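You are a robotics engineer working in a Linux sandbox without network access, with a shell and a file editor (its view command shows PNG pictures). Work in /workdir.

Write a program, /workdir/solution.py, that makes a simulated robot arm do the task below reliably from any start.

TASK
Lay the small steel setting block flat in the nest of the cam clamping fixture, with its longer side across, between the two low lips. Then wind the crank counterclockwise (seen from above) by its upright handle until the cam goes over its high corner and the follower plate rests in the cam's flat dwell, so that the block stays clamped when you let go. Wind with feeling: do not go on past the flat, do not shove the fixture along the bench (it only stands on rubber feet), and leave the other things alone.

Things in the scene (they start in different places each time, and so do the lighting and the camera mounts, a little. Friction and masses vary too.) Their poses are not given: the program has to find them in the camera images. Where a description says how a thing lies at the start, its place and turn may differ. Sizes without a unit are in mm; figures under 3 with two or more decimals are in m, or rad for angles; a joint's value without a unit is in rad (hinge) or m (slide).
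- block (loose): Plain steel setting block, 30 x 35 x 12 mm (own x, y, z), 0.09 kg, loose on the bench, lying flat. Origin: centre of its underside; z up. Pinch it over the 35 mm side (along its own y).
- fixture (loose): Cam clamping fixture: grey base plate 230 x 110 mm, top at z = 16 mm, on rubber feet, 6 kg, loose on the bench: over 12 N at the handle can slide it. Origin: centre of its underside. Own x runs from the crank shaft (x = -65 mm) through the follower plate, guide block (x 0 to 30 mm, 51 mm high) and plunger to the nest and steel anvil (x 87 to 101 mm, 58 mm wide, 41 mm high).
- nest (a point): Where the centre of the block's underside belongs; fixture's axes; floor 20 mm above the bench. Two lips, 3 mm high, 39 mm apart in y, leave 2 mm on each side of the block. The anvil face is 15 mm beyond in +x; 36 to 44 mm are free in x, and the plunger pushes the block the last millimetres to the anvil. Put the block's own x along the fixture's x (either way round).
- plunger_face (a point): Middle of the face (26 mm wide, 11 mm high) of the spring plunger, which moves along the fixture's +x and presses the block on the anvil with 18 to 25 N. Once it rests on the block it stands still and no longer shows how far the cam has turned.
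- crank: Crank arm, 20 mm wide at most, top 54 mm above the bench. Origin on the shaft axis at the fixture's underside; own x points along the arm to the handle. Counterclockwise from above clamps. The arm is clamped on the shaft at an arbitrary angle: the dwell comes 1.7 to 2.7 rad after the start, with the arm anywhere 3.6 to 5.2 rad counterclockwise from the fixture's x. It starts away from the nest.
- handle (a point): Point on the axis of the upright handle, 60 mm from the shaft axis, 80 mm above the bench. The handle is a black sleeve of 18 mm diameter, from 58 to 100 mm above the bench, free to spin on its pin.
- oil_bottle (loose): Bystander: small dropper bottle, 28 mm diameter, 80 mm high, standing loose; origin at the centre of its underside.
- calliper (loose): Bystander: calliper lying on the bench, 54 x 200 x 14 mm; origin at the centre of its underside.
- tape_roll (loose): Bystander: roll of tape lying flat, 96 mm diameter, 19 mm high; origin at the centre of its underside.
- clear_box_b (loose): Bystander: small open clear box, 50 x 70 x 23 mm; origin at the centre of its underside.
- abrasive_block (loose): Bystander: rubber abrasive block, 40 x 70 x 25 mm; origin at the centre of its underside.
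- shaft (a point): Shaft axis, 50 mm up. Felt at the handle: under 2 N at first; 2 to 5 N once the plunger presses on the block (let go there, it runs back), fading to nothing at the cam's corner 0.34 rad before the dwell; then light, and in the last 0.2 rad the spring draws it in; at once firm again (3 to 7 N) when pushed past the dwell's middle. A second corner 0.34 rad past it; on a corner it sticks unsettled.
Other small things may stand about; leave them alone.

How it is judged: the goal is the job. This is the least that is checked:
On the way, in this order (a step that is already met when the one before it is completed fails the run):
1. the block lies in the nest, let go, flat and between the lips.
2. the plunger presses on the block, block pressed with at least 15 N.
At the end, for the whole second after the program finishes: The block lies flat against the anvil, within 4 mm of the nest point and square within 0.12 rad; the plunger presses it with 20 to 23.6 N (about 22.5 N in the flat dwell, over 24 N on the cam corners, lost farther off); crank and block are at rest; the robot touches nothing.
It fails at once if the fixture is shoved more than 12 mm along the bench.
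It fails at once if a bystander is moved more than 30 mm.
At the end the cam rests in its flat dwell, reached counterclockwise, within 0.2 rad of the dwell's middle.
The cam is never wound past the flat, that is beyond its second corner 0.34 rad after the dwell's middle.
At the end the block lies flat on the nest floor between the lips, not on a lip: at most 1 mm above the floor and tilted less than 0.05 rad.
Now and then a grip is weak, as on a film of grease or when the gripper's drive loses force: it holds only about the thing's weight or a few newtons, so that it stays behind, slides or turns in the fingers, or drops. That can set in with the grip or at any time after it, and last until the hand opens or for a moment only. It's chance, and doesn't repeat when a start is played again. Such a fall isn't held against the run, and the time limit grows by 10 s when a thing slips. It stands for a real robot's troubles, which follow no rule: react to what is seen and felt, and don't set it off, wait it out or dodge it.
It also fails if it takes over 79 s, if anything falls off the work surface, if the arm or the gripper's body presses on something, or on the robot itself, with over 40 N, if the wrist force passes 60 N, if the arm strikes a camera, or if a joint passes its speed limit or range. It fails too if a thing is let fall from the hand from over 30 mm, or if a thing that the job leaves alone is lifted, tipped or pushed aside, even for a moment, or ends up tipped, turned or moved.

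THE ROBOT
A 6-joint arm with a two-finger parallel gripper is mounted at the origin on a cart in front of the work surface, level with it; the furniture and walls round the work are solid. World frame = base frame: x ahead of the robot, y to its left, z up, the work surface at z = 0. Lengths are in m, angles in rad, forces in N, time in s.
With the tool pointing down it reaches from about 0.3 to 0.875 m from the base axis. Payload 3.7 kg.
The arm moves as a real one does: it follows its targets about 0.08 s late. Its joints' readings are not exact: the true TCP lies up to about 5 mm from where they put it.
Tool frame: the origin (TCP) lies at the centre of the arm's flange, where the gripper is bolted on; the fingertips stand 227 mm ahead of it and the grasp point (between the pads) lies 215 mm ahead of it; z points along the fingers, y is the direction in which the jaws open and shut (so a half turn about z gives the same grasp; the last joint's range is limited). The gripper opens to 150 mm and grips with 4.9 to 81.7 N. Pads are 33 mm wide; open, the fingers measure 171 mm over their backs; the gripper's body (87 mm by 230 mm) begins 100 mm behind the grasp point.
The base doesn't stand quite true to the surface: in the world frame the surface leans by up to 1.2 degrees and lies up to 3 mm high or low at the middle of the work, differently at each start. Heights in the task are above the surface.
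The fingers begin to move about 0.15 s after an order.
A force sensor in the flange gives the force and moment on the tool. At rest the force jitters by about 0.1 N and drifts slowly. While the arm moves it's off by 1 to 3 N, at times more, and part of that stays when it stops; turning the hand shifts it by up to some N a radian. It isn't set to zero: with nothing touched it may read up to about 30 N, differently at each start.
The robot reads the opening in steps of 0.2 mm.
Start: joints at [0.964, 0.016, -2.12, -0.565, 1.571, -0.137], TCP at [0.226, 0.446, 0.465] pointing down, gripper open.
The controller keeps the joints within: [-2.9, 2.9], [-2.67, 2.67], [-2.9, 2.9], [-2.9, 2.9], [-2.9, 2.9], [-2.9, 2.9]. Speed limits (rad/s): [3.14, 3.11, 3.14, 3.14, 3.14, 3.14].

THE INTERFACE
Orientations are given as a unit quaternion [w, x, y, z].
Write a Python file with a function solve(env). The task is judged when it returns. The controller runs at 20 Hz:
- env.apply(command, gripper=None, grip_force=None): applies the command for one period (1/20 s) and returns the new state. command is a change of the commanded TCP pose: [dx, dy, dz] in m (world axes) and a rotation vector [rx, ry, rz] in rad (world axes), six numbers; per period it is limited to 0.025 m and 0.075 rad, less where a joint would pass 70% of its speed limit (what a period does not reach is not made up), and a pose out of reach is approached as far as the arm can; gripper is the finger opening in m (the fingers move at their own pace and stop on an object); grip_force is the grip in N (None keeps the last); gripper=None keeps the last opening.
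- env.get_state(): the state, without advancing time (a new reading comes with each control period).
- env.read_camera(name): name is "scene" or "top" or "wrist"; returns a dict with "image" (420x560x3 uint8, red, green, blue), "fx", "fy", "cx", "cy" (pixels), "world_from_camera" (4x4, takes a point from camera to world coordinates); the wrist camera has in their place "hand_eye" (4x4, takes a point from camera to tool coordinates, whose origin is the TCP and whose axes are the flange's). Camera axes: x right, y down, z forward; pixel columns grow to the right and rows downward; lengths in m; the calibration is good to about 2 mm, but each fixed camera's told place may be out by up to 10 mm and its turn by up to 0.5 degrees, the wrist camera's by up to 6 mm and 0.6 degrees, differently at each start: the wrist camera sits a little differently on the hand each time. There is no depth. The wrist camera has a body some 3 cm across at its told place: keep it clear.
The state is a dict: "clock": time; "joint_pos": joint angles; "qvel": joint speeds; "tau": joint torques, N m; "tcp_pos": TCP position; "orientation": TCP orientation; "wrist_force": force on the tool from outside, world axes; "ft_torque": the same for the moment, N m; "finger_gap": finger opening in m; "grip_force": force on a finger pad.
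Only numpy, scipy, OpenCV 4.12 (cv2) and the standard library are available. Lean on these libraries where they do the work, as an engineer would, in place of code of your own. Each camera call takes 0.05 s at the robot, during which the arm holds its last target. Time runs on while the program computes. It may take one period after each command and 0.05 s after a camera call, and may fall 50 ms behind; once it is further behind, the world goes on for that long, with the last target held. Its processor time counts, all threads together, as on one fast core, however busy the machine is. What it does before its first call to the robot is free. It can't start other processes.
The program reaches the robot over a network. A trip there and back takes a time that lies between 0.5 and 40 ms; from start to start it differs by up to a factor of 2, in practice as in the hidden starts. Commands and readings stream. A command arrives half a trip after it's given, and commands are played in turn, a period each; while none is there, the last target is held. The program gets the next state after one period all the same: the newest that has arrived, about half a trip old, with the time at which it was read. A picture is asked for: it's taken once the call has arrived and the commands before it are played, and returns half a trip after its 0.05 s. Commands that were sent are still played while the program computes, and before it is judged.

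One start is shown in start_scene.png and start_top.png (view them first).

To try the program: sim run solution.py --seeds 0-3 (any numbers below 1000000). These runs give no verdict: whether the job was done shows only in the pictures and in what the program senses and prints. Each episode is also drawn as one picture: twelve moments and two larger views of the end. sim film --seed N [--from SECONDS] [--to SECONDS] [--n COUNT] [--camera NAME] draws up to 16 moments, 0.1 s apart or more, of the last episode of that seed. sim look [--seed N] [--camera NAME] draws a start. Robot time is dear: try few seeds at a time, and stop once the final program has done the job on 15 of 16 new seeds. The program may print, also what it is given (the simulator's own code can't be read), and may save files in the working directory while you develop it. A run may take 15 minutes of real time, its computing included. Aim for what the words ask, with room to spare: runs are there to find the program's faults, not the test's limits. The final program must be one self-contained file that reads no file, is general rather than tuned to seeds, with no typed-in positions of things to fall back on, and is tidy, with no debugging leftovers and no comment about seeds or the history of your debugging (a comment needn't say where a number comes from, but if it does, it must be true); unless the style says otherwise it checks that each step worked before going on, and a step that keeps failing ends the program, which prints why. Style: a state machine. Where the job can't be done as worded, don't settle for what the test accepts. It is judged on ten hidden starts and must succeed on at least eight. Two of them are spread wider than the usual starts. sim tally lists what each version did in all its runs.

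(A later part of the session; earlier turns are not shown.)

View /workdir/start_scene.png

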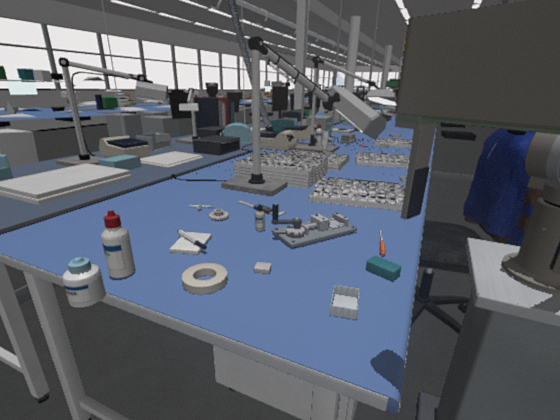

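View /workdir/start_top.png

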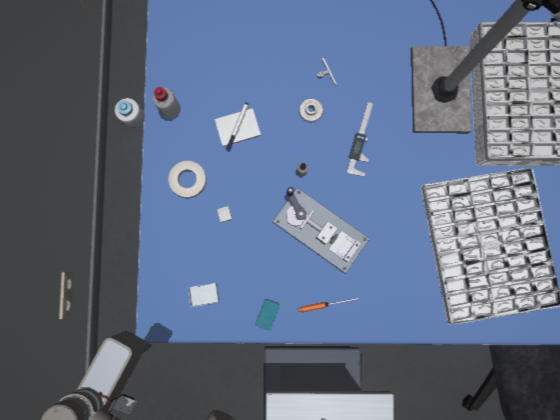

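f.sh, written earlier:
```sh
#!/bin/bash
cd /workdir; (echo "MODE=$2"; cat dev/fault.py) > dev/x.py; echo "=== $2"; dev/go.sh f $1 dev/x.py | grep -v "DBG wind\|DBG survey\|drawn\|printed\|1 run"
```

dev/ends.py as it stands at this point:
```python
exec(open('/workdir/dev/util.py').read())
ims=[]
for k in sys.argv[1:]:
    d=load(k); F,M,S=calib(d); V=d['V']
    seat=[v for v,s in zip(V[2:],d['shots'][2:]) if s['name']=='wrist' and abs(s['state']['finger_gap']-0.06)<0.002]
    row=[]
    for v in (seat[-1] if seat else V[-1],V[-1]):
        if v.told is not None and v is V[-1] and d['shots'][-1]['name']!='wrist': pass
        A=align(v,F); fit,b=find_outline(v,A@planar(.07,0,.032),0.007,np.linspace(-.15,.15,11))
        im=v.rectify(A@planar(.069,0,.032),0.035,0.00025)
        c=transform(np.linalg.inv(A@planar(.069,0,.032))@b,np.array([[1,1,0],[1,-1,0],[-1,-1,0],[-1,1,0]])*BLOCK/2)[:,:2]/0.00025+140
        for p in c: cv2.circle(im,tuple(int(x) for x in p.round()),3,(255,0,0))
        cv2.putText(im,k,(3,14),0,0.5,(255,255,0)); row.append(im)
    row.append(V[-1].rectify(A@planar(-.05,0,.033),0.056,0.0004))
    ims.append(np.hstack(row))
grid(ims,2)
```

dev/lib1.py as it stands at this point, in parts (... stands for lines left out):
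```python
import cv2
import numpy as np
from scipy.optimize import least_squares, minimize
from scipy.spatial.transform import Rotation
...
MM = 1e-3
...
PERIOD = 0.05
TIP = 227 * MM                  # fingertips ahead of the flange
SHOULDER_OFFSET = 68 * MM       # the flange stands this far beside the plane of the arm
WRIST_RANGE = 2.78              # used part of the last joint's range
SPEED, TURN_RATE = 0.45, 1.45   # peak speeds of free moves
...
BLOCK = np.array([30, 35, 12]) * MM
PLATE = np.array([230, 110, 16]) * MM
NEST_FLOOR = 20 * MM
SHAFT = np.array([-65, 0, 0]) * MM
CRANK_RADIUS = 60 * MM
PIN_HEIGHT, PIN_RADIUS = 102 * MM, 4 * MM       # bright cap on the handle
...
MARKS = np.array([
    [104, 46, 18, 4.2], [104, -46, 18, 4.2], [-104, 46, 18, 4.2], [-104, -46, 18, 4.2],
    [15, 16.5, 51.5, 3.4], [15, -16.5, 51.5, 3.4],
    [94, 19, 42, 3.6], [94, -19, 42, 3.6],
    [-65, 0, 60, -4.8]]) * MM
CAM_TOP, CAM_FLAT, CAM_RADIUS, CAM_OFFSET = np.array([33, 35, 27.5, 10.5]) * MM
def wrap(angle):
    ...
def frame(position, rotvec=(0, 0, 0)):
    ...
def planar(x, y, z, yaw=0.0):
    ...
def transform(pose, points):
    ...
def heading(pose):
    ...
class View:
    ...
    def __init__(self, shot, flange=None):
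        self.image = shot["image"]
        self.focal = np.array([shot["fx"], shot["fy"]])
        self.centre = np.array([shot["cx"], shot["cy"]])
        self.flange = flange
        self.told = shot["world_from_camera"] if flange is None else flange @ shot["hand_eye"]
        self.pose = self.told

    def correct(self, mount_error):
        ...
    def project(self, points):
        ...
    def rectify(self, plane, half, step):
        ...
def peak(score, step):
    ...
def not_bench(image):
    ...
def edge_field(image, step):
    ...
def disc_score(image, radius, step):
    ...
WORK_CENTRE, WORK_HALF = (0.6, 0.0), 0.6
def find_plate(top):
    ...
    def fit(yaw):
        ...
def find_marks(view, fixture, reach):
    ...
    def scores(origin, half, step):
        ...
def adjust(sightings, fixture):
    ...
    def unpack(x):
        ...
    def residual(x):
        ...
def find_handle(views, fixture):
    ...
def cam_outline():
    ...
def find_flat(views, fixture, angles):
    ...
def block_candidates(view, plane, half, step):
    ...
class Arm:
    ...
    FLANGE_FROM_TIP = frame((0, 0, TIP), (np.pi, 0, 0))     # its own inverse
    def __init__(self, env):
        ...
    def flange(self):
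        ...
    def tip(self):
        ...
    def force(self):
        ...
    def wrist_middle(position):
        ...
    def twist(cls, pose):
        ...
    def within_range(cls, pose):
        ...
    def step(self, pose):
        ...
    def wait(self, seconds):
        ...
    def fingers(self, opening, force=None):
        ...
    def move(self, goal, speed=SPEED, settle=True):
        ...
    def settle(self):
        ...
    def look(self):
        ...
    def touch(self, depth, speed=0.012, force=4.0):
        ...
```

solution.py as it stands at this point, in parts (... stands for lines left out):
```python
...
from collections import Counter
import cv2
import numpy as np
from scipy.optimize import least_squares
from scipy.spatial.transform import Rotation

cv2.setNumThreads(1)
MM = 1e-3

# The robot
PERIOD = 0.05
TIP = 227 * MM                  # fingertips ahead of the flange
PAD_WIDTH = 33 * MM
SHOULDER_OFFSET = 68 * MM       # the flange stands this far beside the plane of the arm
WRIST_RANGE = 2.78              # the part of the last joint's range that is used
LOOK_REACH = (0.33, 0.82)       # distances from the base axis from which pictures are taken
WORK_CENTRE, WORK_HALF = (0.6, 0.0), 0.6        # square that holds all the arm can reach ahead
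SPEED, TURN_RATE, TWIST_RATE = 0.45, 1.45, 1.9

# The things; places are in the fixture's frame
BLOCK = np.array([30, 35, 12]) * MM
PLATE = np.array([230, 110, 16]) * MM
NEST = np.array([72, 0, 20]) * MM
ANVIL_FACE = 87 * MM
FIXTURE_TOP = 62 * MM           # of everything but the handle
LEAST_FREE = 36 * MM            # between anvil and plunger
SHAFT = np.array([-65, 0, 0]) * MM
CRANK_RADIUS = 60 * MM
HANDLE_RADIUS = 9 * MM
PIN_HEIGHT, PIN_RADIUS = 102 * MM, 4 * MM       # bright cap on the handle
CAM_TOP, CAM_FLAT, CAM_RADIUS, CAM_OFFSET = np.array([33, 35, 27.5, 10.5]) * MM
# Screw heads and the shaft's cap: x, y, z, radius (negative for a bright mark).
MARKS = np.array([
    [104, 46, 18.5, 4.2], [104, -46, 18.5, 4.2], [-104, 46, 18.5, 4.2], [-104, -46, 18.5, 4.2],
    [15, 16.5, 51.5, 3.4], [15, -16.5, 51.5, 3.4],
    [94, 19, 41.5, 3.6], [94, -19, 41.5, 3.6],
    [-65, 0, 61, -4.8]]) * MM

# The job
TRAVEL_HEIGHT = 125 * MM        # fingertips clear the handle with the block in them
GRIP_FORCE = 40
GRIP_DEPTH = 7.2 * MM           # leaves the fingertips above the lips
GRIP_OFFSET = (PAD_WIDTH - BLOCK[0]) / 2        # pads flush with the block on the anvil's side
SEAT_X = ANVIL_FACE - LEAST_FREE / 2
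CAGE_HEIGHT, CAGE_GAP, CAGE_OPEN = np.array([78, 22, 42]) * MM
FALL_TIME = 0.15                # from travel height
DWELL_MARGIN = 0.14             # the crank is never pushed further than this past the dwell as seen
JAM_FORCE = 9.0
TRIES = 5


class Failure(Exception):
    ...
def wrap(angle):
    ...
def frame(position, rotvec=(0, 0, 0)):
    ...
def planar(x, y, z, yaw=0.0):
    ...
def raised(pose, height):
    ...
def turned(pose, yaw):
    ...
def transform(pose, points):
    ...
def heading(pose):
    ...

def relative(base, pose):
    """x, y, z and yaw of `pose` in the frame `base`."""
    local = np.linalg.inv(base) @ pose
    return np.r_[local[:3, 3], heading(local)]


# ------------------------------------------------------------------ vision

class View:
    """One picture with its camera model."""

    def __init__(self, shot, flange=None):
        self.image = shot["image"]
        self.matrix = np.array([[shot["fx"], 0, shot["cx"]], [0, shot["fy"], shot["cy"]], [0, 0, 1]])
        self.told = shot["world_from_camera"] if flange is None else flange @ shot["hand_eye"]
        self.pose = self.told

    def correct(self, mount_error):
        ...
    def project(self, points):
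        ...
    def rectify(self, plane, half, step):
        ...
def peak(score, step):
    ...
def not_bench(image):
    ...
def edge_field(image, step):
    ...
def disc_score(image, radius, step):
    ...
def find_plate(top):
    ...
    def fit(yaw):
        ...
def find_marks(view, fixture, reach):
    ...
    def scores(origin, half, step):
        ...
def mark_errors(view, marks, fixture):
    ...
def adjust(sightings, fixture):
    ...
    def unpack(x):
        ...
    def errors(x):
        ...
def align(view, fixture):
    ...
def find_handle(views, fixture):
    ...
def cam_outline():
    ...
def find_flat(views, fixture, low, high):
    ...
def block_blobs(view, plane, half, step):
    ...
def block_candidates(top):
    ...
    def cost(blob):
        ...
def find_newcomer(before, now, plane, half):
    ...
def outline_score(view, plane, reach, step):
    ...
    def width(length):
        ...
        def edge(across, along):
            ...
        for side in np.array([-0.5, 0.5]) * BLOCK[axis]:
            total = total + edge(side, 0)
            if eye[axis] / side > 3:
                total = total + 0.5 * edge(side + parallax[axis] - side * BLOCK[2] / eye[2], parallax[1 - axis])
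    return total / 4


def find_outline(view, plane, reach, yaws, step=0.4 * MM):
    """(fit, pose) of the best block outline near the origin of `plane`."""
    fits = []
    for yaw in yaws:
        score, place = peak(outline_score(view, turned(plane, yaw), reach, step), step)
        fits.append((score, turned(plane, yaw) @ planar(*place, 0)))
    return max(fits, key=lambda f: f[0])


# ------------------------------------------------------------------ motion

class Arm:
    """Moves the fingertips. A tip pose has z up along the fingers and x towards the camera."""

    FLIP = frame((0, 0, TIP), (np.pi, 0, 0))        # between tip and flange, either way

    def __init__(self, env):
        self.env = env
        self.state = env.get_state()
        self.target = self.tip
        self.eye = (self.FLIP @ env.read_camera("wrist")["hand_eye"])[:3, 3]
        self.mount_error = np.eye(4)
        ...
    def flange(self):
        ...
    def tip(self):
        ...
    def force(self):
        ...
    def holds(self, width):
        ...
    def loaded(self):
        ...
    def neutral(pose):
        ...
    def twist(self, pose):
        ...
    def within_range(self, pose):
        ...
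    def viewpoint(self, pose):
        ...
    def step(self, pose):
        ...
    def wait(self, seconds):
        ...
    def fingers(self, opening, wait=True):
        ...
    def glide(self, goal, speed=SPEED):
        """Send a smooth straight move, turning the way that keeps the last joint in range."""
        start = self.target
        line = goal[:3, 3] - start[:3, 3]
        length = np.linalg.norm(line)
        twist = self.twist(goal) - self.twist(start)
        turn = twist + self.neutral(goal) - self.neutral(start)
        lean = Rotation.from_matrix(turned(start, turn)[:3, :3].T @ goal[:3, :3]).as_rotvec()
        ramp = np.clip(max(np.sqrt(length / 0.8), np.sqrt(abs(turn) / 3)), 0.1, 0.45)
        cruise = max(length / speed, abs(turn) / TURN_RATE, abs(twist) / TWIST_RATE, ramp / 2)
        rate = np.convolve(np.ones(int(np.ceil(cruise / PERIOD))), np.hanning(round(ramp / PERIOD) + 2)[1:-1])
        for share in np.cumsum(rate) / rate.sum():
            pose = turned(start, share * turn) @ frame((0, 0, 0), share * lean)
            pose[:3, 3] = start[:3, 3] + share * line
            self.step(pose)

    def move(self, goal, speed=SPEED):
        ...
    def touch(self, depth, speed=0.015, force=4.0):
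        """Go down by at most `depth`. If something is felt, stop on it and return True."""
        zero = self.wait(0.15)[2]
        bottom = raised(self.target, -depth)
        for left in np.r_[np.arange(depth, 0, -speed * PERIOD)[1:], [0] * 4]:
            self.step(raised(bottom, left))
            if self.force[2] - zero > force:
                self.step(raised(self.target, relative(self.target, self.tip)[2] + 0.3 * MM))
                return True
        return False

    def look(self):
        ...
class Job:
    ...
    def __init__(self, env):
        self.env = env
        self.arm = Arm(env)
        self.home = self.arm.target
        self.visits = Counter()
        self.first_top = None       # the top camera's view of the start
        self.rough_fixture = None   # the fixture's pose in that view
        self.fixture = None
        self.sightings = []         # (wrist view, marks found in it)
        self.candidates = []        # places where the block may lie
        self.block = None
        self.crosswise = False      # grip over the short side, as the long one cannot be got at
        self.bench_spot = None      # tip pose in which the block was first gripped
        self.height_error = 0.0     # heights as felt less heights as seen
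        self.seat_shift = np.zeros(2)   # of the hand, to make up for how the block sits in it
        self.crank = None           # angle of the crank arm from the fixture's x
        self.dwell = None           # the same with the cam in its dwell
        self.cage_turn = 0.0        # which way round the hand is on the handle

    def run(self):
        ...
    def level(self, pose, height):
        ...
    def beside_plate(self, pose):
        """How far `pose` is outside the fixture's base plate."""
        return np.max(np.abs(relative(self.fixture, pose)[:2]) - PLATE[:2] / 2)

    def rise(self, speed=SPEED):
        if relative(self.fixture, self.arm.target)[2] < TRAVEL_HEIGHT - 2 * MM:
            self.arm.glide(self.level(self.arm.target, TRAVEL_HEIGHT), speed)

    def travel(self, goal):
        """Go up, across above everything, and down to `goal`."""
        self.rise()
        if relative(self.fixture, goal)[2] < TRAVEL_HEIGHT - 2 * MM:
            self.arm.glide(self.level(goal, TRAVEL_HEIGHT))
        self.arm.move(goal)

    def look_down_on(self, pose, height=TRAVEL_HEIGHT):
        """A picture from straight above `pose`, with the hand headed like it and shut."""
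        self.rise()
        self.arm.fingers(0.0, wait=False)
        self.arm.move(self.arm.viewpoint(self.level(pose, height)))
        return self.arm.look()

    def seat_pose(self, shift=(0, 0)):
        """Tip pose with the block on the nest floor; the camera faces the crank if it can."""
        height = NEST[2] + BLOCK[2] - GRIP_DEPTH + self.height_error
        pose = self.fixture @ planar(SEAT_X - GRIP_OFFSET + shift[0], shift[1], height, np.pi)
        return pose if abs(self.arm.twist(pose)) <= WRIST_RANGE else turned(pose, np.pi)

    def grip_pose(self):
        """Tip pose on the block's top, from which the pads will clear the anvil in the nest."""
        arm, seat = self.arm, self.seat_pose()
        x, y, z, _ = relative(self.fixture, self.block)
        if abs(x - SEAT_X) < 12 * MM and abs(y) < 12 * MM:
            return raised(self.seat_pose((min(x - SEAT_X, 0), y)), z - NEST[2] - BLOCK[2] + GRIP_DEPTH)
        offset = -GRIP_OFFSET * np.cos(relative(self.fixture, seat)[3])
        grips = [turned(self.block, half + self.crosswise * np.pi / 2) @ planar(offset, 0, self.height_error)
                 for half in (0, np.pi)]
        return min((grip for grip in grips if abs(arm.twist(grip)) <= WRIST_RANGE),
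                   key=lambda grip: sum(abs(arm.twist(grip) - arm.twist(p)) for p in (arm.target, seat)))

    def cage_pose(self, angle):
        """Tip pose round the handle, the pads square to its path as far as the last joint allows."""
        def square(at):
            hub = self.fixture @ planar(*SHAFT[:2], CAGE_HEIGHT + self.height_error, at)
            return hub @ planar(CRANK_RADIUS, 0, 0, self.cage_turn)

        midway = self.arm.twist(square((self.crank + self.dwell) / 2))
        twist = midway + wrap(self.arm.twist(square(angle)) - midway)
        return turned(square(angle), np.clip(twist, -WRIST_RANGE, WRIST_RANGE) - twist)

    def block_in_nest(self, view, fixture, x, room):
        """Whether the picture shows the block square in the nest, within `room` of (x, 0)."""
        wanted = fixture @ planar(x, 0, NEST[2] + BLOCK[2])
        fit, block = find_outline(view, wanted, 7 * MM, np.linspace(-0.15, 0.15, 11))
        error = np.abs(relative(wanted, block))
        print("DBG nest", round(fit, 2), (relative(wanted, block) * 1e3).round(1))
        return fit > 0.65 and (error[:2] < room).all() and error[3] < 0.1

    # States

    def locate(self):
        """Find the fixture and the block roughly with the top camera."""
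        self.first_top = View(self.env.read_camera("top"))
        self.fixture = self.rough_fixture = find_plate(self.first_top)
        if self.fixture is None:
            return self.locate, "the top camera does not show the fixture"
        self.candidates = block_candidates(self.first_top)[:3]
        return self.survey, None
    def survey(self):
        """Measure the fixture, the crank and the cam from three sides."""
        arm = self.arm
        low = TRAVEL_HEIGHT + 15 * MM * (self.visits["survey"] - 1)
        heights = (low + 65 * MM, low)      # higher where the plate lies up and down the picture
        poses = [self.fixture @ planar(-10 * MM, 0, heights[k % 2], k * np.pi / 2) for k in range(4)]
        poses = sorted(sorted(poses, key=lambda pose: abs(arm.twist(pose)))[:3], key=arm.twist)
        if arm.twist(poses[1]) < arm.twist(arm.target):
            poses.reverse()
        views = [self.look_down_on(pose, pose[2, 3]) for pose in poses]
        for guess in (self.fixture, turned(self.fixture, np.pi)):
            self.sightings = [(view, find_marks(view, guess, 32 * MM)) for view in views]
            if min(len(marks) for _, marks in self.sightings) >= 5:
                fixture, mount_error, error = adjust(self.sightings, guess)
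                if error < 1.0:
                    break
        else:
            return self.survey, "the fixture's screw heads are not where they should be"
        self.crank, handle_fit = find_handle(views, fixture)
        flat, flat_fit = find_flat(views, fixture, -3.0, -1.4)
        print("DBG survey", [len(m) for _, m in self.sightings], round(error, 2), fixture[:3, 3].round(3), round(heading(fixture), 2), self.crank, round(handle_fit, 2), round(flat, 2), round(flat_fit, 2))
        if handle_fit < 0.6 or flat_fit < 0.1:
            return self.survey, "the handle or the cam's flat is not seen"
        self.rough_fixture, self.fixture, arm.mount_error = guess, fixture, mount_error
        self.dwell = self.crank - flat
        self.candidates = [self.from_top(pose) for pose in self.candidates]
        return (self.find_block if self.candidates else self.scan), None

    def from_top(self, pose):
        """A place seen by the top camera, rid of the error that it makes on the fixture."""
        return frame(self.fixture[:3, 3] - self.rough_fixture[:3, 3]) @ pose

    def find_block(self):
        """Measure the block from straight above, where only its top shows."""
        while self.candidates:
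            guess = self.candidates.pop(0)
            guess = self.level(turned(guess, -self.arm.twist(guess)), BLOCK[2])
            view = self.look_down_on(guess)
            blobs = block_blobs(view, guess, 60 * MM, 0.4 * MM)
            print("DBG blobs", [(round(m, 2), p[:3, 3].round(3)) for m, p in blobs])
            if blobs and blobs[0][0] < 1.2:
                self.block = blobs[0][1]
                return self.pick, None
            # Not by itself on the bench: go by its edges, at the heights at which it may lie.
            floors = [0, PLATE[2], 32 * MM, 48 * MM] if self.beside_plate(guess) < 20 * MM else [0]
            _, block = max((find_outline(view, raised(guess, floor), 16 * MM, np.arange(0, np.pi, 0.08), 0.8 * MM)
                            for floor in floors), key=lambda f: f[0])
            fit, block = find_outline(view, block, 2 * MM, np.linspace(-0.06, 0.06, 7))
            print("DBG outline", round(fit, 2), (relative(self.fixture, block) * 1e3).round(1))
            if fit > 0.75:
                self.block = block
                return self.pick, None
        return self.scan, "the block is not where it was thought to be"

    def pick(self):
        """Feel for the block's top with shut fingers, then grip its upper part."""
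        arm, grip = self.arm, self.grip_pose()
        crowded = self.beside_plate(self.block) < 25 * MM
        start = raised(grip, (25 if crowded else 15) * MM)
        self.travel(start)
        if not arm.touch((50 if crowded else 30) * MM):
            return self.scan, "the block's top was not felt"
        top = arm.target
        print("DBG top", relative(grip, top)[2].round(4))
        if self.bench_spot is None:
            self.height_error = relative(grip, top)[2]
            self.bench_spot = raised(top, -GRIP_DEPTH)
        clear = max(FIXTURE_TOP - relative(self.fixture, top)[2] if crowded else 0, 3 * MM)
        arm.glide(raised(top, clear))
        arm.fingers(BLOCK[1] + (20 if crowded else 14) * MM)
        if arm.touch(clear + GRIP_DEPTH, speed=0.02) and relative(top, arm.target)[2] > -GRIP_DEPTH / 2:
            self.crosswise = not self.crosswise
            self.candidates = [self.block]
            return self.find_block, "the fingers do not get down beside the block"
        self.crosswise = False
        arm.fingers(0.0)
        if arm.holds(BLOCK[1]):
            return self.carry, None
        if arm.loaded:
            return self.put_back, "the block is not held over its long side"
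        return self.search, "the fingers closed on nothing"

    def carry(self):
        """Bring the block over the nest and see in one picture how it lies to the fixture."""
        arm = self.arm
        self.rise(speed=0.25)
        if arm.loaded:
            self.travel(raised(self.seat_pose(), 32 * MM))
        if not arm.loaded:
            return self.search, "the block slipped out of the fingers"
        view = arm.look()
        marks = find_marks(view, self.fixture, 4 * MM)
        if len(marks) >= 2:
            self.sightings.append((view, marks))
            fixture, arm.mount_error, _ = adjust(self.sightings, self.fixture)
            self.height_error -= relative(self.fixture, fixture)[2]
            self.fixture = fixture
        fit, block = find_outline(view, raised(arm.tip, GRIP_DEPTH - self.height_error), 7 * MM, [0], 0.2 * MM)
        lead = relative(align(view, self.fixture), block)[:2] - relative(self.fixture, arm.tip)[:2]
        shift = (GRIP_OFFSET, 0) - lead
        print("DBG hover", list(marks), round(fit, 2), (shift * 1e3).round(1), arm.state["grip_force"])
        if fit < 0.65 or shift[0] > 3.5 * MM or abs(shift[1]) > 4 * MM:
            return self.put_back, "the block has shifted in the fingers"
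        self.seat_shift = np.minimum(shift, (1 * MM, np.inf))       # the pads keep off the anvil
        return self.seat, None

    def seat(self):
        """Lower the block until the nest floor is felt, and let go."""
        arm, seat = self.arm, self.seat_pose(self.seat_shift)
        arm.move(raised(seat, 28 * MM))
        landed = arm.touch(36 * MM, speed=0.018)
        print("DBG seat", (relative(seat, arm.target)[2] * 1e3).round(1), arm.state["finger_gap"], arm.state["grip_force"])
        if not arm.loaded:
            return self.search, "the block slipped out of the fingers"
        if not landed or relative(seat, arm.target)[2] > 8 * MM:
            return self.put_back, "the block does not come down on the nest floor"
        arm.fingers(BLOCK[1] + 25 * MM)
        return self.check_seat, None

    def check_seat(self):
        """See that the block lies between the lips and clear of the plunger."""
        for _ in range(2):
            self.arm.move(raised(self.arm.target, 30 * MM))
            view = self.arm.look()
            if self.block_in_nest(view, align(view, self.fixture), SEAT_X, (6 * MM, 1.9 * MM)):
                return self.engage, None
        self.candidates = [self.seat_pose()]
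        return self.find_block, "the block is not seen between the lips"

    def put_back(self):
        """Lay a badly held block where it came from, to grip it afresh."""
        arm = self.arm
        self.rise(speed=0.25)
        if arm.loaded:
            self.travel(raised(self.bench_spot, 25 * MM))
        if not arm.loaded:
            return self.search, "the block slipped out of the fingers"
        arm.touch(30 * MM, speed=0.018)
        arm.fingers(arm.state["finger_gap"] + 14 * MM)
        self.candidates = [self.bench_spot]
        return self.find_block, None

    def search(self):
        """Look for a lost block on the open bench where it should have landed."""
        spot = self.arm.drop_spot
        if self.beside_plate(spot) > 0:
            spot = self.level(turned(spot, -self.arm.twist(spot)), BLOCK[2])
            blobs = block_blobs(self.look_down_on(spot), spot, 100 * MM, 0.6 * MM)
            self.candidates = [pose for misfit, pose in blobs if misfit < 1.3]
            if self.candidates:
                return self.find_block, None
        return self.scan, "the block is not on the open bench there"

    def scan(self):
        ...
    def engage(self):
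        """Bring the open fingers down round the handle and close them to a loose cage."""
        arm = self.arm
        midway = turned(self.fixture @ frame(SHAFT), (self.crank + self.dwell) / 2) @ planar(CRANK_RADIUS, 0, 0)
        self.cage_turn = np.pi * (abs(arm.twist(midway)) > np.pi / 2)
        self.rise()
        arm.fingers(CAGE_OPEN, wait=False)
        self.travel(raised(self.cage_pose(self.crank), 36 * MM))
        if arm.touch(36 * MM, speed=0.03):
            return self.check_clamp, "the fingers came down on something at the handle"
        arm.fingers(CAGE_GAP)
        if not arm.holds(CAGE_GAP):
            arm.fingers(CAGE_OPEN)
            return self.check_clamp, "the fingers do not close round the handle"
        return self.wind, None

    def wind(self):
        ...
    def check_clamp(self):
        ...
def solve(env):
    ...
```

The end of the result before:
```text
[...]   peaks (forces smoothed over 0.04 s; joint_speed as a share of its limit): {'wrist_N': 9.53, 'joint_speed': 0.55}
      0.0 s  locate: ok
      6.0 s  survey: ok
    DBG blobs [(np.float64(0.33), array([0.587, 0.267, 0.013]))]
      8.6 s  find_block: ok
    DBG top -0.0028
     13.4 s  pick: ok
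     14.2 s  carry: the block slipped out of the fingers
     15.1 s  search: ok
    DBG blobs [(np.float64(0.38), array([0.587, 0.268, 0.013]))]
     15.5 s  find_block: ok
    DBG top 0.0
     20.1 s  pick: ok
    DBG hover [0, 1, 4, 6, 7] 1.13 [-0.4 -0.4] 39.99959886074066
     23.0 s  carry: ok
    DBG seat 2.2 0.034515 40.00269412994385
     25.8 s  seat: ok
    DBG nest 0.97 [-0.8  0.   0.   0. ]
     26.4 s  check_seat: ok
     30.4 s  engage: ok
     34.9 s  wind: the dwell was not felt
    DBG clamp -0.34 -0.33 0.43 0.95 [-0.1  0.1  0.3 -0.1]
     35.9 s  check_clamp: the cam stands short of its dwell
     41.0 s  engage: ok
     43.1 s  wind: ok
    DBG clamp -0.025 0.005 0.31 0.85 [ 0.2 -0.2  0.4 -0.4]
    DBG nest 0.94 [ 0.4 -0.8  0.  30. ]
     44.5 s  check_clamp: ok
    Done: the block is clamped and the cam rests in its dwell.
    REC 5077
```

```bash
cd /workdir; python3 - <<'E'
exec(open('dev/util.py').read())
d=load('7797'); F,M,S=calib(d); L=d['log']
f=np.array([s['wrist_force']@(fl(s)@Arm.FLIP)[:3,:3] for s in L])
for i in range(6,len(L)):
    e=f[i]-np.median(f[max(0,i-20):i],0)
    if np.linalg.norm(e)>9: print('%.2f'%L[i]['clock'],e.round(1),(relative(F,fl(L[i])@Arm.FLIP)*1e3).round(1),round(L[i]['finger_gap'],4))
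ims=[cv2.resize(v.image[20:320,130:430],None,fx=1.8,fy=1.8,interpolation=cv2.INTER_CUBIC) for v in d['V'][7:9]]
d=load('2013'); F,M,S=calib(d); V=d['V']
tip=fl(d['shots'][6]['state'])@Arm.FLIP
ims.append(V[6].rectify(raised(tip,GRIP_DEPTH),0.035,0.00013)[:540,:540]); ims[-1]=cv2.resize(ims[-1],(540,540))
for v in V[7:10]: ims.append(cv2.resize(v.rectify(align(v,F)@planar(.069,0,.032),0.035,0.00013),(540,540)))
grid(ims,3)
E
```

View /workdir/m.png

```text
11.82 [-1.5 -2.   9. ] [-288.9  341.    14.3 -207.1] 0.0005
11.88 [-1.4 -2.2 10.9] [-288.5  341.5   14.3 -207. ] 0.0005
24.83 [-2.5 -0.6 11.3] [ 21.1  77.3  16.2 -50.5] 0.0005
28.23 [-17.5  -2.5  24.9] [ 20.3  77.2  20.  -51. ] 0.055
28.28 [-19.5  -3.2  28.8] [ 20.4  77.2  20.  -52.6] 0.055
28.33 [-5.8 -2.2  6.7] [ 20.3  77.2  20.1 -52. ] 0.055
33.69 [-0.3  1.3 10.6] [  23.    75.9   16.2 1531.9] 0.0005
43.24 [-1.1 -1.8 13.5] [-288.7  341.2    7.4 -207.1] 0.0296
43.29 [-1.6 -2.9 14.9] [-288.3  341.6    7.4 -207.1] 0.0296
48.84 [-2.9  1.4 11.1] [-289.   340.    14.3 1374. ] 0.0005
48.89 [-2.7  1.5 13.7] [-288.7  340.3   14.3 1374. ] 0.0005
56.14 [-1.2  0.   9.6] [68.4 -1.5 29.6 -9.8] 0.0347
56.19 [-0.9 -0.1 10.3] [68.9 -1.5 29.6 -9.8] 0.0347
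```

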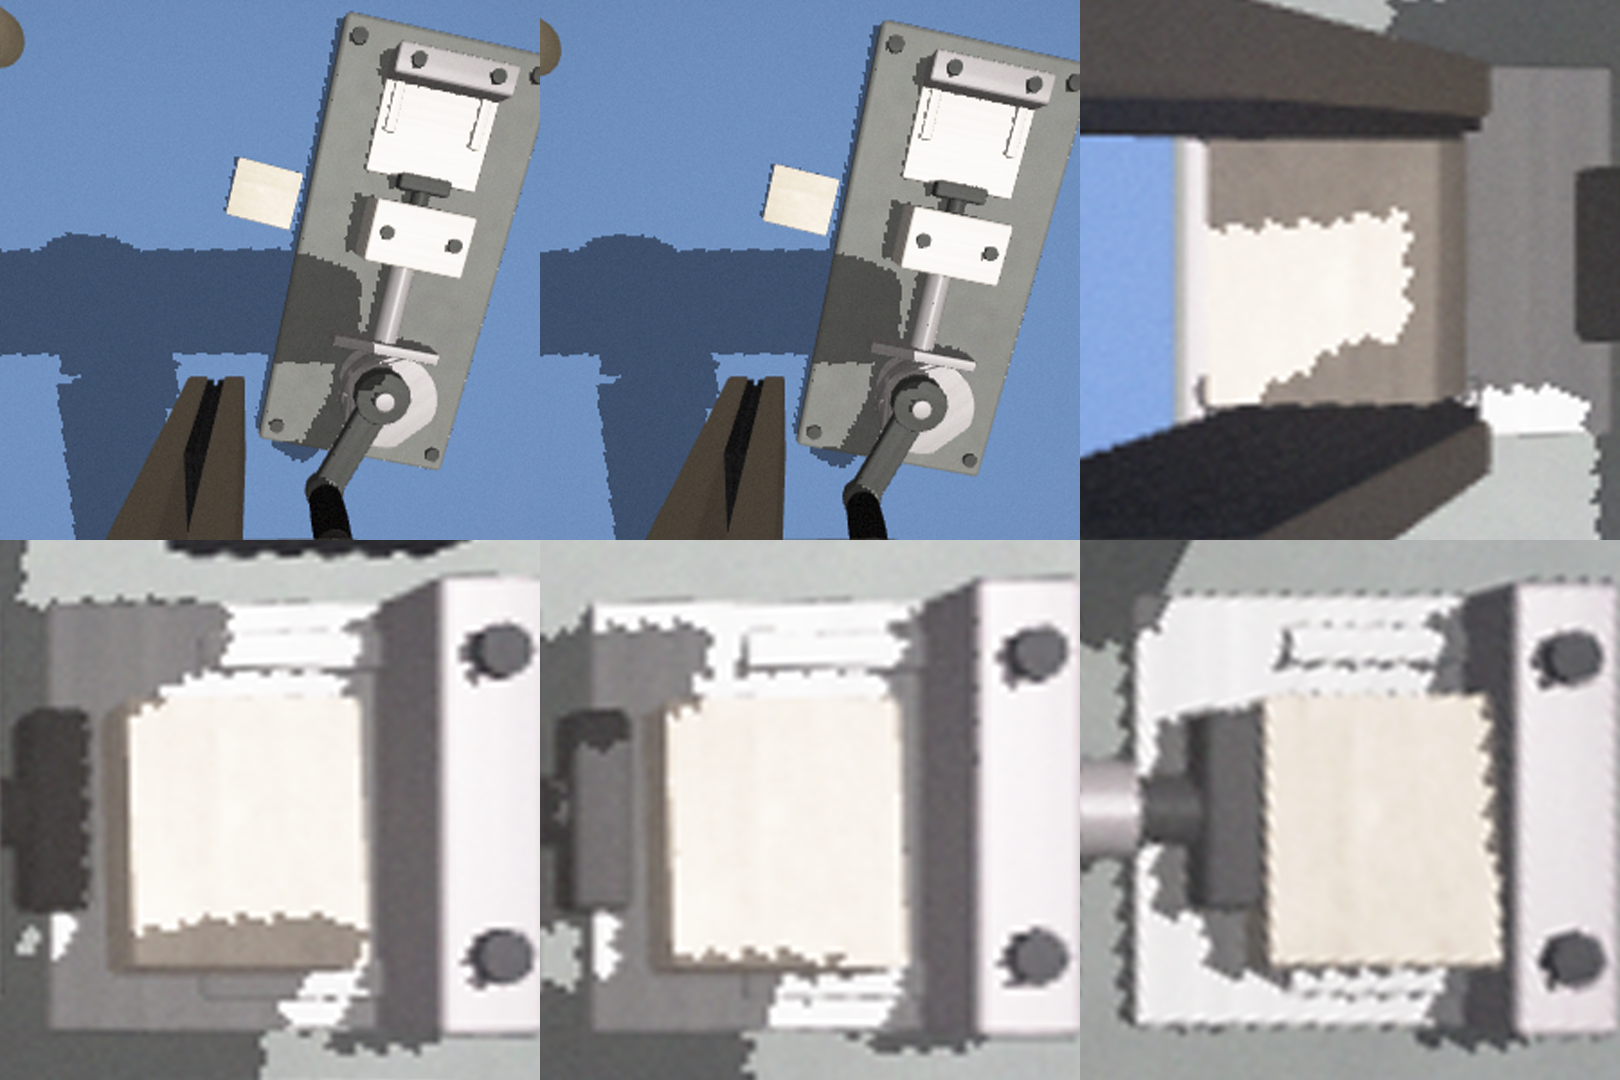

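```bash
cd /workdir; python3 - <<'E'
s=open('solution.py').read()
def rep(a,b):
    global s
    assert s.count(a)==1,(s.count(a),a)
    s=s.replace(a,b)
def between(a,b,new):
    global s
    i=s.index(a); j=s.index(b,i); s=s[:i]+new+s[j:]

rep('''FIXTURE_TOP = 62 * MM           # of everything but the handle
''','')
rep('''# Screw heads and the shaft's cap''','''# What stands in the fingers' way: least x, greatest x, half width, height.
RELIEF = np.array([
    [-115, 115, 55, 16],        # base plate
    [42, 87, 29, 23],           # nest
    [87, 101, 29, 41],          # anvil
    [30, 51, 13, 33],           # plunger
    [0, 30, 25, 51],            # guide block
    [-27, 0, 29, 40],           # follower
    [-103, -27, 38, 62]]) * MM  # cam and hub
# Screw heads and the shaft's cap''')
rep('PAD_WIDTH = 33 * MM\n','PAD_WIDTH, FINGER_THICKNESS = 33 * MM, 11 * MM\n')

between('def find_outline','# ------------------------------------------------------------------ motion','''def find_outline(view, plane, reach, yaws, step=0.4 * MM):
    """(fit, pose) of the best block outline near the origin of `plane`."""
    fits = []
    for yaw in yaws:
        score, place = peak(outline_score(view, turned(plane, yaw), reach, step), step)
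        fits.append((score, turned(plane, yaw) @ planar(*place, 0)))
    return max(fits, key=lambda f: f[0])


def find_held_block(views, height):
    """(fit, x and y in the tip's frame) of the block between the pads, its top at `height`."""
    step = 0.2 * MM
    scores = [outline_score(view, raised(view.flange @ TIP_FLANGE, height), 7 * MM, step) for view in views]
    return peak(np.mean(scores, 0), step)


''')
rep('''        self.told = shot''','''        self.flange = flange
        self.told = shot''')
rep('''    """Moves the fingertips. A tip pose has z up along the fingers and x towards the camera."""

    FLIP = frame((0, 0, TIP), (np.pi, 0, 0))        # between tip and flange, either way
''','''    """Moves the fingertips, feels and looks."""
''')
s=s.replace('self.FLIP','TIP_FLANGE')
rep('''# ------------------------------------------------------------------ vision
''','''# Between flange and tip, either way. A tip pose has z up the fingers and x towards the camera.
TIP_FLANGE = frame((0, 0, TIP), (np.pi, 0, 0))


# ------------------------------------------------------------------ vision
''')
rep('''            pose[:3, 3] = start[:3, 3] + share * line
            self.step(pose)''','''            pose[:3, 3] = start[:3, 3] + share * line
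            self.step(self.within_range(pose))''')
rep('''                self.step(raised(self.target, relative(self.target, self.tip)[2] + 0.3 * MM))
                return True
''','''                self.step(raised(self.target, relative(self.target, self.tip)[2] + 0.3 * MM))
                if self.force[2] - zero > force / 2:        # the arm lags: a real contact still shows
                    return True
''')
rep('''        self.crosswise = False      # grip over the short side, as the long one cannot be got at
''','''        self.grip_view = None       # of the block just gripped
''')
rep('''        self.seat_shift = np.zeros(2)   # of''','''        self.seat_turn = np.pi      # which way round the hand is in the nest
        self.seat_shift = (0, 0)    # of''')
between('    def travel(self','    def look_down_on','''    def travel(self, goal):
        """Go up, across above everything, and down to `goal`."""
        self.rise()
        if relative(self.fixture, goal)[2] < TRAVEL_HEIGHT - 2 * MM:
            self.arm.glide(self.level(goal, TRAVEL_HEIGHT))
        self.arm.move(goal)

    def bring(self, goal):
        """Travel with the block; stops and returns False once it is lost."""
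        self.rise(speed=0.25)
        if self.arm.loaded:
            self.arm.glide(self.level(goal, TRAVEL_HEIGHT))
        if self.arm.loaded:
            self.arm.move(goal)
        return self.arm.loaded

''')
between('    def seat_pose','    def cage_pose','''    def seat_pose(self, shift=(0, 0)):
        """Tip pose with the block on the nest floor."""
        height = NEST[2] + BLOCK[2] - GRIP_DEPTH + self.height_error
        return self.fixture @ planar(SEAT_X - GRIP_OFFSET + shift[0], shift[1], height, self.seat_turn)

    def relief_under(self, grip, inner, outer):
        """The fixture's greatest height under the pads, between two openings of the fingers."""
        across = np.linspace(inner / 2, outer / 2 + FINGER_THICKNESS, 9)
        points = [(x, y, 0) for x in np.linspace(-0.5, 0.5, 7) * PAD_WIDTH for y in np.r_[across, -across]]
        x, y, _ = transform(np.linalg.inv(self.fixture) @ grip, points).T[..., None]
        return np.max(((x > RELIEF[:, 0]) & (x < RELIEF[:, 1]) & (abs(y) < RELIEF[:, 2])) * RELIEF[:, 3])

    def choose_grip(self):
        """Tip pose on the block's top and the finger opening: over its long side if there is room."""
        arm, seat = self.arm, self.seat_pose()
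        x, y, height, _ = relative(self.fixture, self.block)
        if abs(x - SEAT_X) < 12 * MM and abs(y) < 12 * MM:      # in the nest: keep square to the anvil
            return raised(self.seat_pose((min(x - SEAT_X, 0), y)), GRIP_DEPTH), BLOCK[1] + 22 * MM
        options = []
        for slide in np.array([0, 10, -10]) * MM:
            for yaw, width in ((0, BLOCK[1]), (np.pi / 2, BLOCK[0])):
                offset = planar(slide - GRIP_OFFSET * np.cos(self.seat_turn), 0, self.height_error)
                grips = [turned(self.block, yaw + half) @ offset for half in (0, np.pi)]
                grip = min((g for g in grips if abs(arm.twist(g)) <= WRIST_RANGE),
                           key=lambda g: sum(abs(arm.twist(g) - arm.twist(p)) for p in (arm.target, seat)))
                options.append((grip, width + 14 * MM))
        return min(options, key=lambda o: max(self.relief_under(o[0], o[1], o[1]), height - GRIP_DEPTH))

''')
between('    def block_in_nest','    # States','''    def block_in_nest(self, view, fixture, x, room):
        """Whether the picture shows the block square in the nest, within `room` of (x, 0)."""
        wanted = fixture @ planar(x, 0, NEST[2] + BLOCK[2])
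        fit, block = find_outline(view, wanted, 8 * MM, np.linspace(-0.15, 0.15, 11))
        error = np.abs(relative(wanted, block))
        print("DBG nest", round(fit, 2), (relative(wanted, block) * 1e3).round(1))
        return fit > 0.65 and (error[:2] < room).all() and error[3] < 0.1

    def from_top(self, pose):
        """A place seen by the top camera, rid of the error that it makes on the fixture."""
        return frame(self.fixture[:3, 3] - self.rough_fixture[:3, 3]) @ pose

''')
i=s.rindex('    def from_top'); j=s.index('    def find_block'); s=s[:i]+s[j:]
rep('''        self.dwell = self.crank - flat
''','''        self.dwell = self.crank - flat
        if abs(arm.twist(self.seat_pose())) > WRIST_RANGE - 0.05:       # else the camera faces the crank
            self.seat_turn = 0.0
''')
between('    def pick(self','    def search(self','''    def pick(self):
        """Feel for the block's top with shut fingers, then grip its upper part."""
        arm = self.arm
        grip, opening = self.choose_grip()
        doubt = (22 if self.beside_plate(self.block) < 20 * MM else 15) * MM    # it may lean on something
        self.travel(raised(grip, doubt))
        if not arm.touch(2 * doubt):
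            return self.scan, "the block's top was not felt"
        top = arm.target
        print("DBG top", relative(grip, top)[2].round(4))
        if self.bench_spot is None:
            self.height_error = relative(grip, top)[2]
            self.bench_spot = raised(top, -GRIP_DEPTH)
        height = relative(self.fixture, top)[2] - self.height_error
        clear = max(self.relief_under(top, 0, opening + 4 * MM) - height, 0) + 3 * MM
        arm.glide(raised(top, clear))
        arm.fingers(opening)
        if arm.touch(clear + GRIP_DEPTH) and relative(top, arm.target)[2] > -GRIP_DEPTH / 3:
            self.candidates = [self.block]
            return self.find_block, "the fingers do not get down beside the block"
        arm.fingers(0.0)
        if arm.holds(BLOCK[1]):
            self.grip_view = arm.look()
            return self.carry, None
        if arm.loaded:
            return self.put_back, "the block is not held over its long side"
        arm.fingers(opening)
        self.candidates = [self.block]
        return self.find_block, "the fingers did not close on the block"

    def carry(self):
        """Bring the block over the nest and see in one picture how it lies to the fixture."""
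        arm = self.arm
        if not self.bring(raised(self.seat_pose(), 32 * MM)):
            return self.search, "the block slipped out of the fingers"
        view = arm.look()
        marks = find_marks(view, self.fixture, 4 * MM)
        if len(marks) >= 2:
            self.sightings.append((view, marks))
            fixture, arm.mount_error, _ = adjust(self.sightings, self.fixture)
            self.height_error -= relative(self.fixture, fixture)[2]
            self.fixture = fixture
        height = GRIP_DEPTH - self.height_error
        fit, place = find_held_block([view, self.grip_view.correct(arm.mount_error)], height)
        block = arm.tip @ planar(*place, height)
        lead = relative(align(view, self.fixture), block)[:2] - relative(self.fixture, arm.tip)[:2]
        shift = (GRIP_OFFSET, 0) - lead
        print("DBG hover", list(marks), round(fit, 2), (shift * 1e3).round(1), arm.state["grip_force"])
        if fit < 0.65 or not -5 * MM < shift[0] < 3.5 * MM or abs(shift[1]) > 4 * MM:
            return self.put_back, "the block does not sit well in the fingers"
        self.seat_shift = min(shift[0], 1 * MM), shift[1]       # the pads keep off the anvil
        return self.seat, None

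    def seat(self):
        """Lower the block until it is felt to land, and let go."""
        arm, seat = self.arm, self.seat_pose(self.seat_shift)
        arm.move(raised(seat, 28 * MM))
        landed = arm.touch(36 * MM, speed=0.018)
        print("DBG seat", (relative(seat, arm.target)[2] * 1e3).round(1), arm.state["finger_gap"], arm.state["grip_force"])
        if not arm.loaded:
            return self.search, "the block slipped out of the fingers"
        if not landed or relative(seat, arm.target)[2] > 9 * MM:
            return self.put_back, "the block does not come down in the nest"
        arm.fingers(STRADDLE)
        return self.check_seat, None

    def check_seat(self):
        """Feel that the block was let go at the floor's height, and see that it lies there."""
        arm = self.arm
        release = arm.target
        to_plate = NEST[2] + BLOCK[2] - GRIP_DEPTH - PLATE[2]
        on_floor = arm.touch(to_plate + 5 * MM) and relative(arm.target, release)[2] < to_plate + LIP / 2
        print("DBG floor", round((relative(arm.target, release)[2] - to_plate) * 1e3, 2))
        self.candidates = [release]
        if not on_floor:
            return self.find_block, "the block was let go above the nest floor"
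        for height in (30 * MM, 65 * MM):       # the hand's shadow falls differently in the two
            arm.move(raised(release, height))
            view = arm.look()
            if self.block_in_nest(view, align(view, self.fixture), SEAT_X, (6 * MM, 3 * MM)):
                return self.engage, None
        return self.find_block, "the block is not seen in the nest"

    def put_back(self):
        """Lay a badly held block where it came from, to grip it afresh."""
        arm = self.arm
        if not self.bring(raised(self.bench_spot, 20 * MM)):
            return self.search, "the block slipped out of the fingers"
        if not arm.touch(26 * MM):
            raise Failure("the bench was not felt under the block")
        arm.fingers(arm.state["finger_gap"] + 14 * MM)
        self.candidates = [self.bench_spot]
        return self.find_block, None

''')
rep('LEAST_FREE = 36','LIP = 3 * MM\nLEAST_FREE = 36')
rep('CAGE_HEIGHT, CAGE_GAP','STRADDLE = 66 * MM              # opening at which the fingers reach the plate beside the nest\nCAGE_HEIGHT, CAGE_GAP')
rep('speed=0.03)','speed=0.025)')
open('solution.py','w').write(s)
E
sed -i 's/Arm.FLIP/TIP_FLANGE/; s/-0.06)<0.002/-0.066)<0.002/' dev/ends.py
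python3 - <<'E'
exec(open('/workdir/dev/util.py').read())
import os
for f in sorted(glob.glob('/workdir/data/r[bf]_*.pkl')):
    k=f.split('_')[-1][:-4]; d=load(k); F,M,S=calib(d); V=d['V'][2:5]
    a,s=find_flat(V,F,-3,-1.4)
    o=[find_flat(V,F,lo,hi)[1] for lo,hi in ((-3.3,a-0.25),(a+0.25,-1.2))]
    print(k,round(a,2),round(s,2),np.round(o,2),[round(find_flat([v],F,-3,-1.4)[0]-a,2) for v in V])
E
dev/f.sh 14 "('shift',0,0.0035)"; dev/f.sh 10 "('drop',0.24,1)"; dev/f.sh 16 "('shift',-0.011,0)"
```

```text
1606 -1.85 0.27 [0.11 0.14] [np.float64(0.0), np.float64(-0.02), np.float64(0.0)]
2339 -2.59 0.4 [0.16 0.23] [np.float64(0.01), np.float64(-0.05), np.float64(0.01)]
2507 -2.67 0.31 [0.12 0.16] [np.float64(0.0), np.float64(0.0), np.float64(-0.01)]
4976 -1.94 0.33 [0.13 0.18] [np.float64(0.0), np.float64(-0.04), np.float64(-0.01)]
7929 -2.07 0.37 [0.17 0.18] [np.float64(0.0), np.float64(0.0), np.float64(0.02)]
8333 -2.01 0.33 [0.13 0.18] [np.float64(0.04), np.float64(0.0), np.float64(0.0)]
2013 -2.24 0.3 [0.13 0.14] [np.float64(0.0), np.float64(0.0), np.float64(0.04)]
5077 -2.27 0.42 [0.21 0.22] [np.float64(0.0), np.float64(0.01), np.float64(0.0)]
5227 -1.83 0.35 [0.16 0.14] [np.float64(0.01), np.float64(-0.01), np.float64(0.0)]
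7699 -1.85 0.28 [0.1  0.14] [np.float64(-0.01), np.float64(0.03), np.float64(0.01)]
7797 -2.29 0.35 [0.17 0.18] [np.float64(-0.01), np.float64(0.0), np.float64(0.0)]
7911 -1.78 0.53 [0.2  0.26] [np.float64(-0.01), np.float64(0.01), np.float64(-0.01)]
=== ('shift',0,0.0035)
seed 14: ran (71.73 s, 1.23 s of it while the program computed)
  peaks (forces smoothed over 0.04 s; joint_speed as a share of its limit): {'wrist_N': 39.2, 'joint_speed': 0.57}
      0.0 s  locate: ok
      6.0 s  survey: ok
    DBG blobs [(np.float64(0.32), array([0.414, 0.241, 0.008]))]
      8.6 s  find_block: ok
    DBG top -0.0006
     15.0 s  pick: ok
    DBG hover [0, 4, 5, 8] 1.27 [-1.5  0.8] 39.99931275844574
     18.1 s  carry: ok
    INJECT
    DBG seat 5.5 0.034515 40.001100897789
     20.7 s  seat: ok
    DBG floor 3.36
     21.9 s  check_seat: the block was let go above the nest floor
    DBG blobs [(np.float64(2.0), array([ 0.487, -0.123,  0.01 ]))]
    DBG outline 0.97 [6.8500e+01 3.1000e+00 2.8000e+01 3.1328e+03]
     24.2 s  find_block: ok
    DBG top 0.004
     30.7 s  pick: ok
    DBG hover [0, 4, 5, 8] 1.14 [-0.6  0.7] 39.89416292977694
     32.3 s  carry: ok
    DBG seat 4.5 0.034515 39.8962753521846
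     34.9 s  seat: ok
    DBG floor 2.41
     36.0 s  check_seat: the block was let go above the nest floor
    DBG blobs []
    DBG outline 0.95 [6.8500e+01 8.0000e-01 2.8000e+01 3.1317e+03]
     38.5 s  find_block: ok
    DBG top 0.002
     45.1 s  pick: ok
    DBG hover [0, 4, 5, 8] 1.21 [-0.7  0.9] 39.998685121536255
     46.7 s  carry: ok
    DBG seat 2.6 0.034515 40.03282606601715
     49.5 s  seat: ok
    DBG floor 0.59
    DBG nest 1.15 [0.4 0.  0.  0. ]
     51.1 s  check_seat: ok
     55.4 s  engage: ok
     61.3 s  wind: ok
    DBG clamp 0.005 -0.315 0.29 0.89 [ 0.4  0.2  0.1 -0.2]
     62.9 s  check_clamp: the cam stands short of its dwell
     68.2 s  engage: ok
     69.2 s  wind: ok
    DBG clamp -0.0 0.01 0.19 0.97 [-0.3  0.1 -0.5  0.2]
    DBG nest 0.9 [ 0.4 -0.   0.  -0. ]
     70.3 s  check_clamp: ok
    Done: the block is clamped and the cam rests in its dwell.
    REC 2013
=== ('drop',0.24,1)
seed 10: ran (45.9 s, 0.56 s of it while the program computed)
  peaks (forces smoothed over 0.04 s; joint_speed as a share of its limit): {'wrist_N': 26.19, 'joint_speed': 0.51}
      0.0 s  locate: ok
      6.1 s  survey: ok
    DBG blobs [(np.float64(0.34), array([0.46 , 0.324, 0.013]))]
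      8.7 s  find_block: ok
    DBG top 0.0026
     14.1 s  pick: ok
    INJECT [-0.172  0.163  0.097 -0.098]
     16.4 s  carry: the block slipped out of the fingers
     16.4 s  search: the block is not on the open bench there
    DBG scan False [array([ -4., 125.,  31., 333.]), array([ 63.,   4., 125., -26.]), array([-1.000e+00,  1.240e+02,  1.100e+01,  1.052e+03])]
     18.8 s  scan: ok
    DBG blobs [(np.float64(0.29), array([0.66 , 0.027, 0.006]))]
     20.8 s  find_block: ok
    DBG top 0.0017
     26.0 s  pick: ok
    DBG hover [4, 6, 7] 1.21 [ 0.9 -0.6] 39.9875807762146
     28.7 s  carry: ok
    DBG seat 2.7 0.034692 39.99070107936859
     31.5 s  seat: ok
    DBG floor 0.43
    DBG nest 0.87 [-0.  -0.4  0.  -0. ]
     33.1 s  check_seat: ok
     37.1 s  engage: ok
     43.1 s  wind: ok
    DBG clamp -0.005 0.015 0.26 1.04 [ 0.3 -0.1  0.5 -0. ]
    DBG nest 0.93 [ 0.4 -0.4  0.  -0. ]
     44.5 s  check_clamp: ok
    Done: the block is clamped and the cam rests in its dwell.
    REC 7797
=== ('shift',-0.011,0)
seed 16: ran (37.82 s, 0.56 s of it while the program computed)
  peaks (forces smoothed over 0.04 s; joint_speed as a share of its limit): {'wrist_N': 28.72, 'joint_speed': 0.61}
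      0.0 s  locate: ok
      6.1 s  survey: ok
    DBG blobs [(np.float64(0.35), array([0.496, 0.357, 0.015]))]
      8.2 s  find_block: ok
    DBG top -0.0034
     13.6 s  pick: ok
    DBG hover [0, 4, 5, 8] 1.23 [2.1 0.9] 39.99862253665924
     17.1 s  carry: ok
    INJECT
    DBG seat 3.2 0.034515 40.00029265880585
     19.9 s  seat: ok
    DBG floor 0.71
    DBG nest 0.85 [-7.6 -0.   0.  -0. ]
    DBG nest 0.78 [-4.  0.  0.  0.]
     22.3 s  check_seat: ok
     28.7 s  engage: ok
     35.3 s  wind: ok
    DBG clamp -0.045 0.025 0.27 0.94 [ 0.   0.  -0.4  0.2]
    DBG nest 0.99 [ 0.4  0.8  0.  -0. ]
     36.4 s  check_clamp: ok
    Done: the block is clamped and the cam rests in its dwell.
    REC 5570
```

```bash
cd /workdir; python3 - <<'E'
exec(open('dev/util.py').read())
for k,t0,t1 in (('2013',21.4,22.2),('5570',20.7,21.3)):
    d=load(k); F,M,S=calib(d); L=d['log']
    f=np.array([s['wrist_force']@(fl(s)@TIP_FLANGE)[:3,:3] for s in L])
    for i in range(6,len(L)):
        e=f[i]-np.median(f[max(0,i-20):i],0)
        if np.linalg.norm(e)>14 or t0<L[i]['clock']<t1: print(k,'%.2f'%L[i]['clock'],e.round(1),(relative(F,fl(L[i])@TIP_FLANGE)*1e3).round(1),round(L[i]['finger_gap'],4),(L[i]['cmd'][2]*1e3).round(2))
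E
```

```text
2013 12.78 [ 2.4  2.4 16.9] [ -278.1  -219.     11.1 -1671. ] 0.0005 2.45
2013 20.14 [ 0.5  2.8 14.6] [  65.4    5.5   29.4 3140.7] 0.0345 2.66
2013 21.44 [ 0.2 -0.8  0. ] [  65.4    4.5   23.3 3140.7] 0.066 -0.75
2013 21.49 [ 0.  -0.7  0. ] [  65.4    4.5   22.5 3140.7] 0.066 -0.75
2013 21.54 [-0.4 -0.6  0.1] [  65.4    4.5   21.8 3140.7] 0.066 -0.75
2013 21.59 [ 0.4 -0.5 -0.3] [  65.4    4.4   21.  3140.7] 0.066 -0.75
2013 21.64 [ 0.4 -0.5 -0.1] [  65.4    4.4   20.3 3140.7] 0.066 -0.75
2013 21.69 [ 0.2 -0.4  0.2] [  65.4    4.4   19.5 3140.7] 0.066 -0.75
2013 21.74 [ 0.2 -0.8 -0.1] [  65.4    4.4   18.8 3140.7] 0.066 -0.75
2013 21.79 [ 0.2 -0.4  0.4] [  65.4    4.4   18.  3140.7] 0.066 -0.75
2013 21.84 [0.1 2.3 9.4] [  65.4    4.4   17.3 3140.7] 0.066 -0.3
2013 21.89 [-0.2  9.9 23.5] [  65.4    4.5   17.2 3140.9] 0.066 1.64
2013 21.94 [-0.  -1.   0.1] [  65.4    4.4   17.4 3140.8] 0.066 0.79
2013 21.99 [ 0.  -0.5 -0.7] [  65.4    3.7   17.7 3140.8] 0.066 3.49
2013 22.04 [-0.6  0.5 -1.5] [  65.4    2.6   19.  3140.8] 0.066 8.11
2013 22.09 [-0.3 -0.2 -3.3] [  65.4    1.2   23.1 3140.8] 0.066 13.51
2013 22.14 [-0.7 -0.1 -3.6] [  65.4   -0.1   31.8 3140.8] 0.066 18.13
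2013 22.19 [ 0.   0.7 -2.6] [  65.4   -0.7   46.  3140.8] 0.066 20.04
2013 34.33 [ 0.6  2.7 16.5] [  66.3    1.8   28.4 3139.9] 0.0345 2.56
2013 35.98 [ 0.1 14.5 29.5] [  66.3    1.    17.2 3140. ] 0.066 -0.75
2013 36.02 [ 0.4 14.8 34. ] [  66.3    1.    17.2 3139.9] 0.0662 2.29
2013 42.62 [ 0.1  3.1 15.6] [  66.4    1.9   33.2 3139.9] 0.0005 2.52
2013 48.82 [-0.2  3.  14.4] [  66.2    1.2   26.6 3139.3] 0.0345 -0.9
2013 48.87 [ 0.7  3.  16.8] [  66.2    2.    26.6 3139.3] 0.0345 2.54
2013 50.42 [ 0.1 19.2 38.8] [  66.2    1.2   17.3 3139.4] 0.0662 -0.75
2013 50.47 [ 0.1 15.9 37.4] [  66.2    1.2   17.3 3139.4] 0.0662 2.61
5570 19.27 [ 2.9  3.6 14.4] [  57.7    1.2   24.3 3133.4] 0.0345 -0.9
5570 19.32 [ 3.4  3.2 16.2] [  57.9    1.8   24.3 3133.4] 0.0345 3.11
5570 20.73 [ 0.  -0.2  0.3] [  57.2    0.7   16.7 3133.4] 0.066 -0.75
5570 20.77 [ 0.5  0.5 -0.2] [  57.2    0.7   16.  3133.4] 0.066 -0.75
5570 20.82 [ 0.2  1.  -0. ] [  57.2    0.7   15.2 3133.4] 0.066 -0.75
5570 20.88 [ 9.1 12.4 24.1] [  57.3    0.8   14.8 3133.3] 0.066 -0.75
5570 20.93 [10.  14.7 28.3] [  57.3    0.9   14.7 3133. ] 0.0662 2.49
5570 20.98 [1.6 4.3 5.5] [  57.3    0.8   14.9 3133.2] 0.066 1.82
5570 21.02 [-0.4  0.8 -0.8] [  56.9    0.3   15.3 3133.6] 0.066 6.59
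5570 21.07 [ 0.7  0.1 -2.7] [  56.1   -0.9   17.2 3133.6] 0.066 11.35
5570 21.12 [ 0.6  0.8 -3.1] [  55.4   -2.1   23.1 3133.6] 0.066 11.35
5570 21.18 [ 1.7  1.1 -0.8] [  55.5   -2.    33.4 3133.6] 0.066 6.59
5570 21.23 [1.1 0.5 0.8] [  56.5   -0.5   45.  3133.6] 0.066 1.82
5570 21.27 [ 0.3 -0.4  2.3] [  57.7    1.4   53.8 3133.6] 0.066 0.0
```

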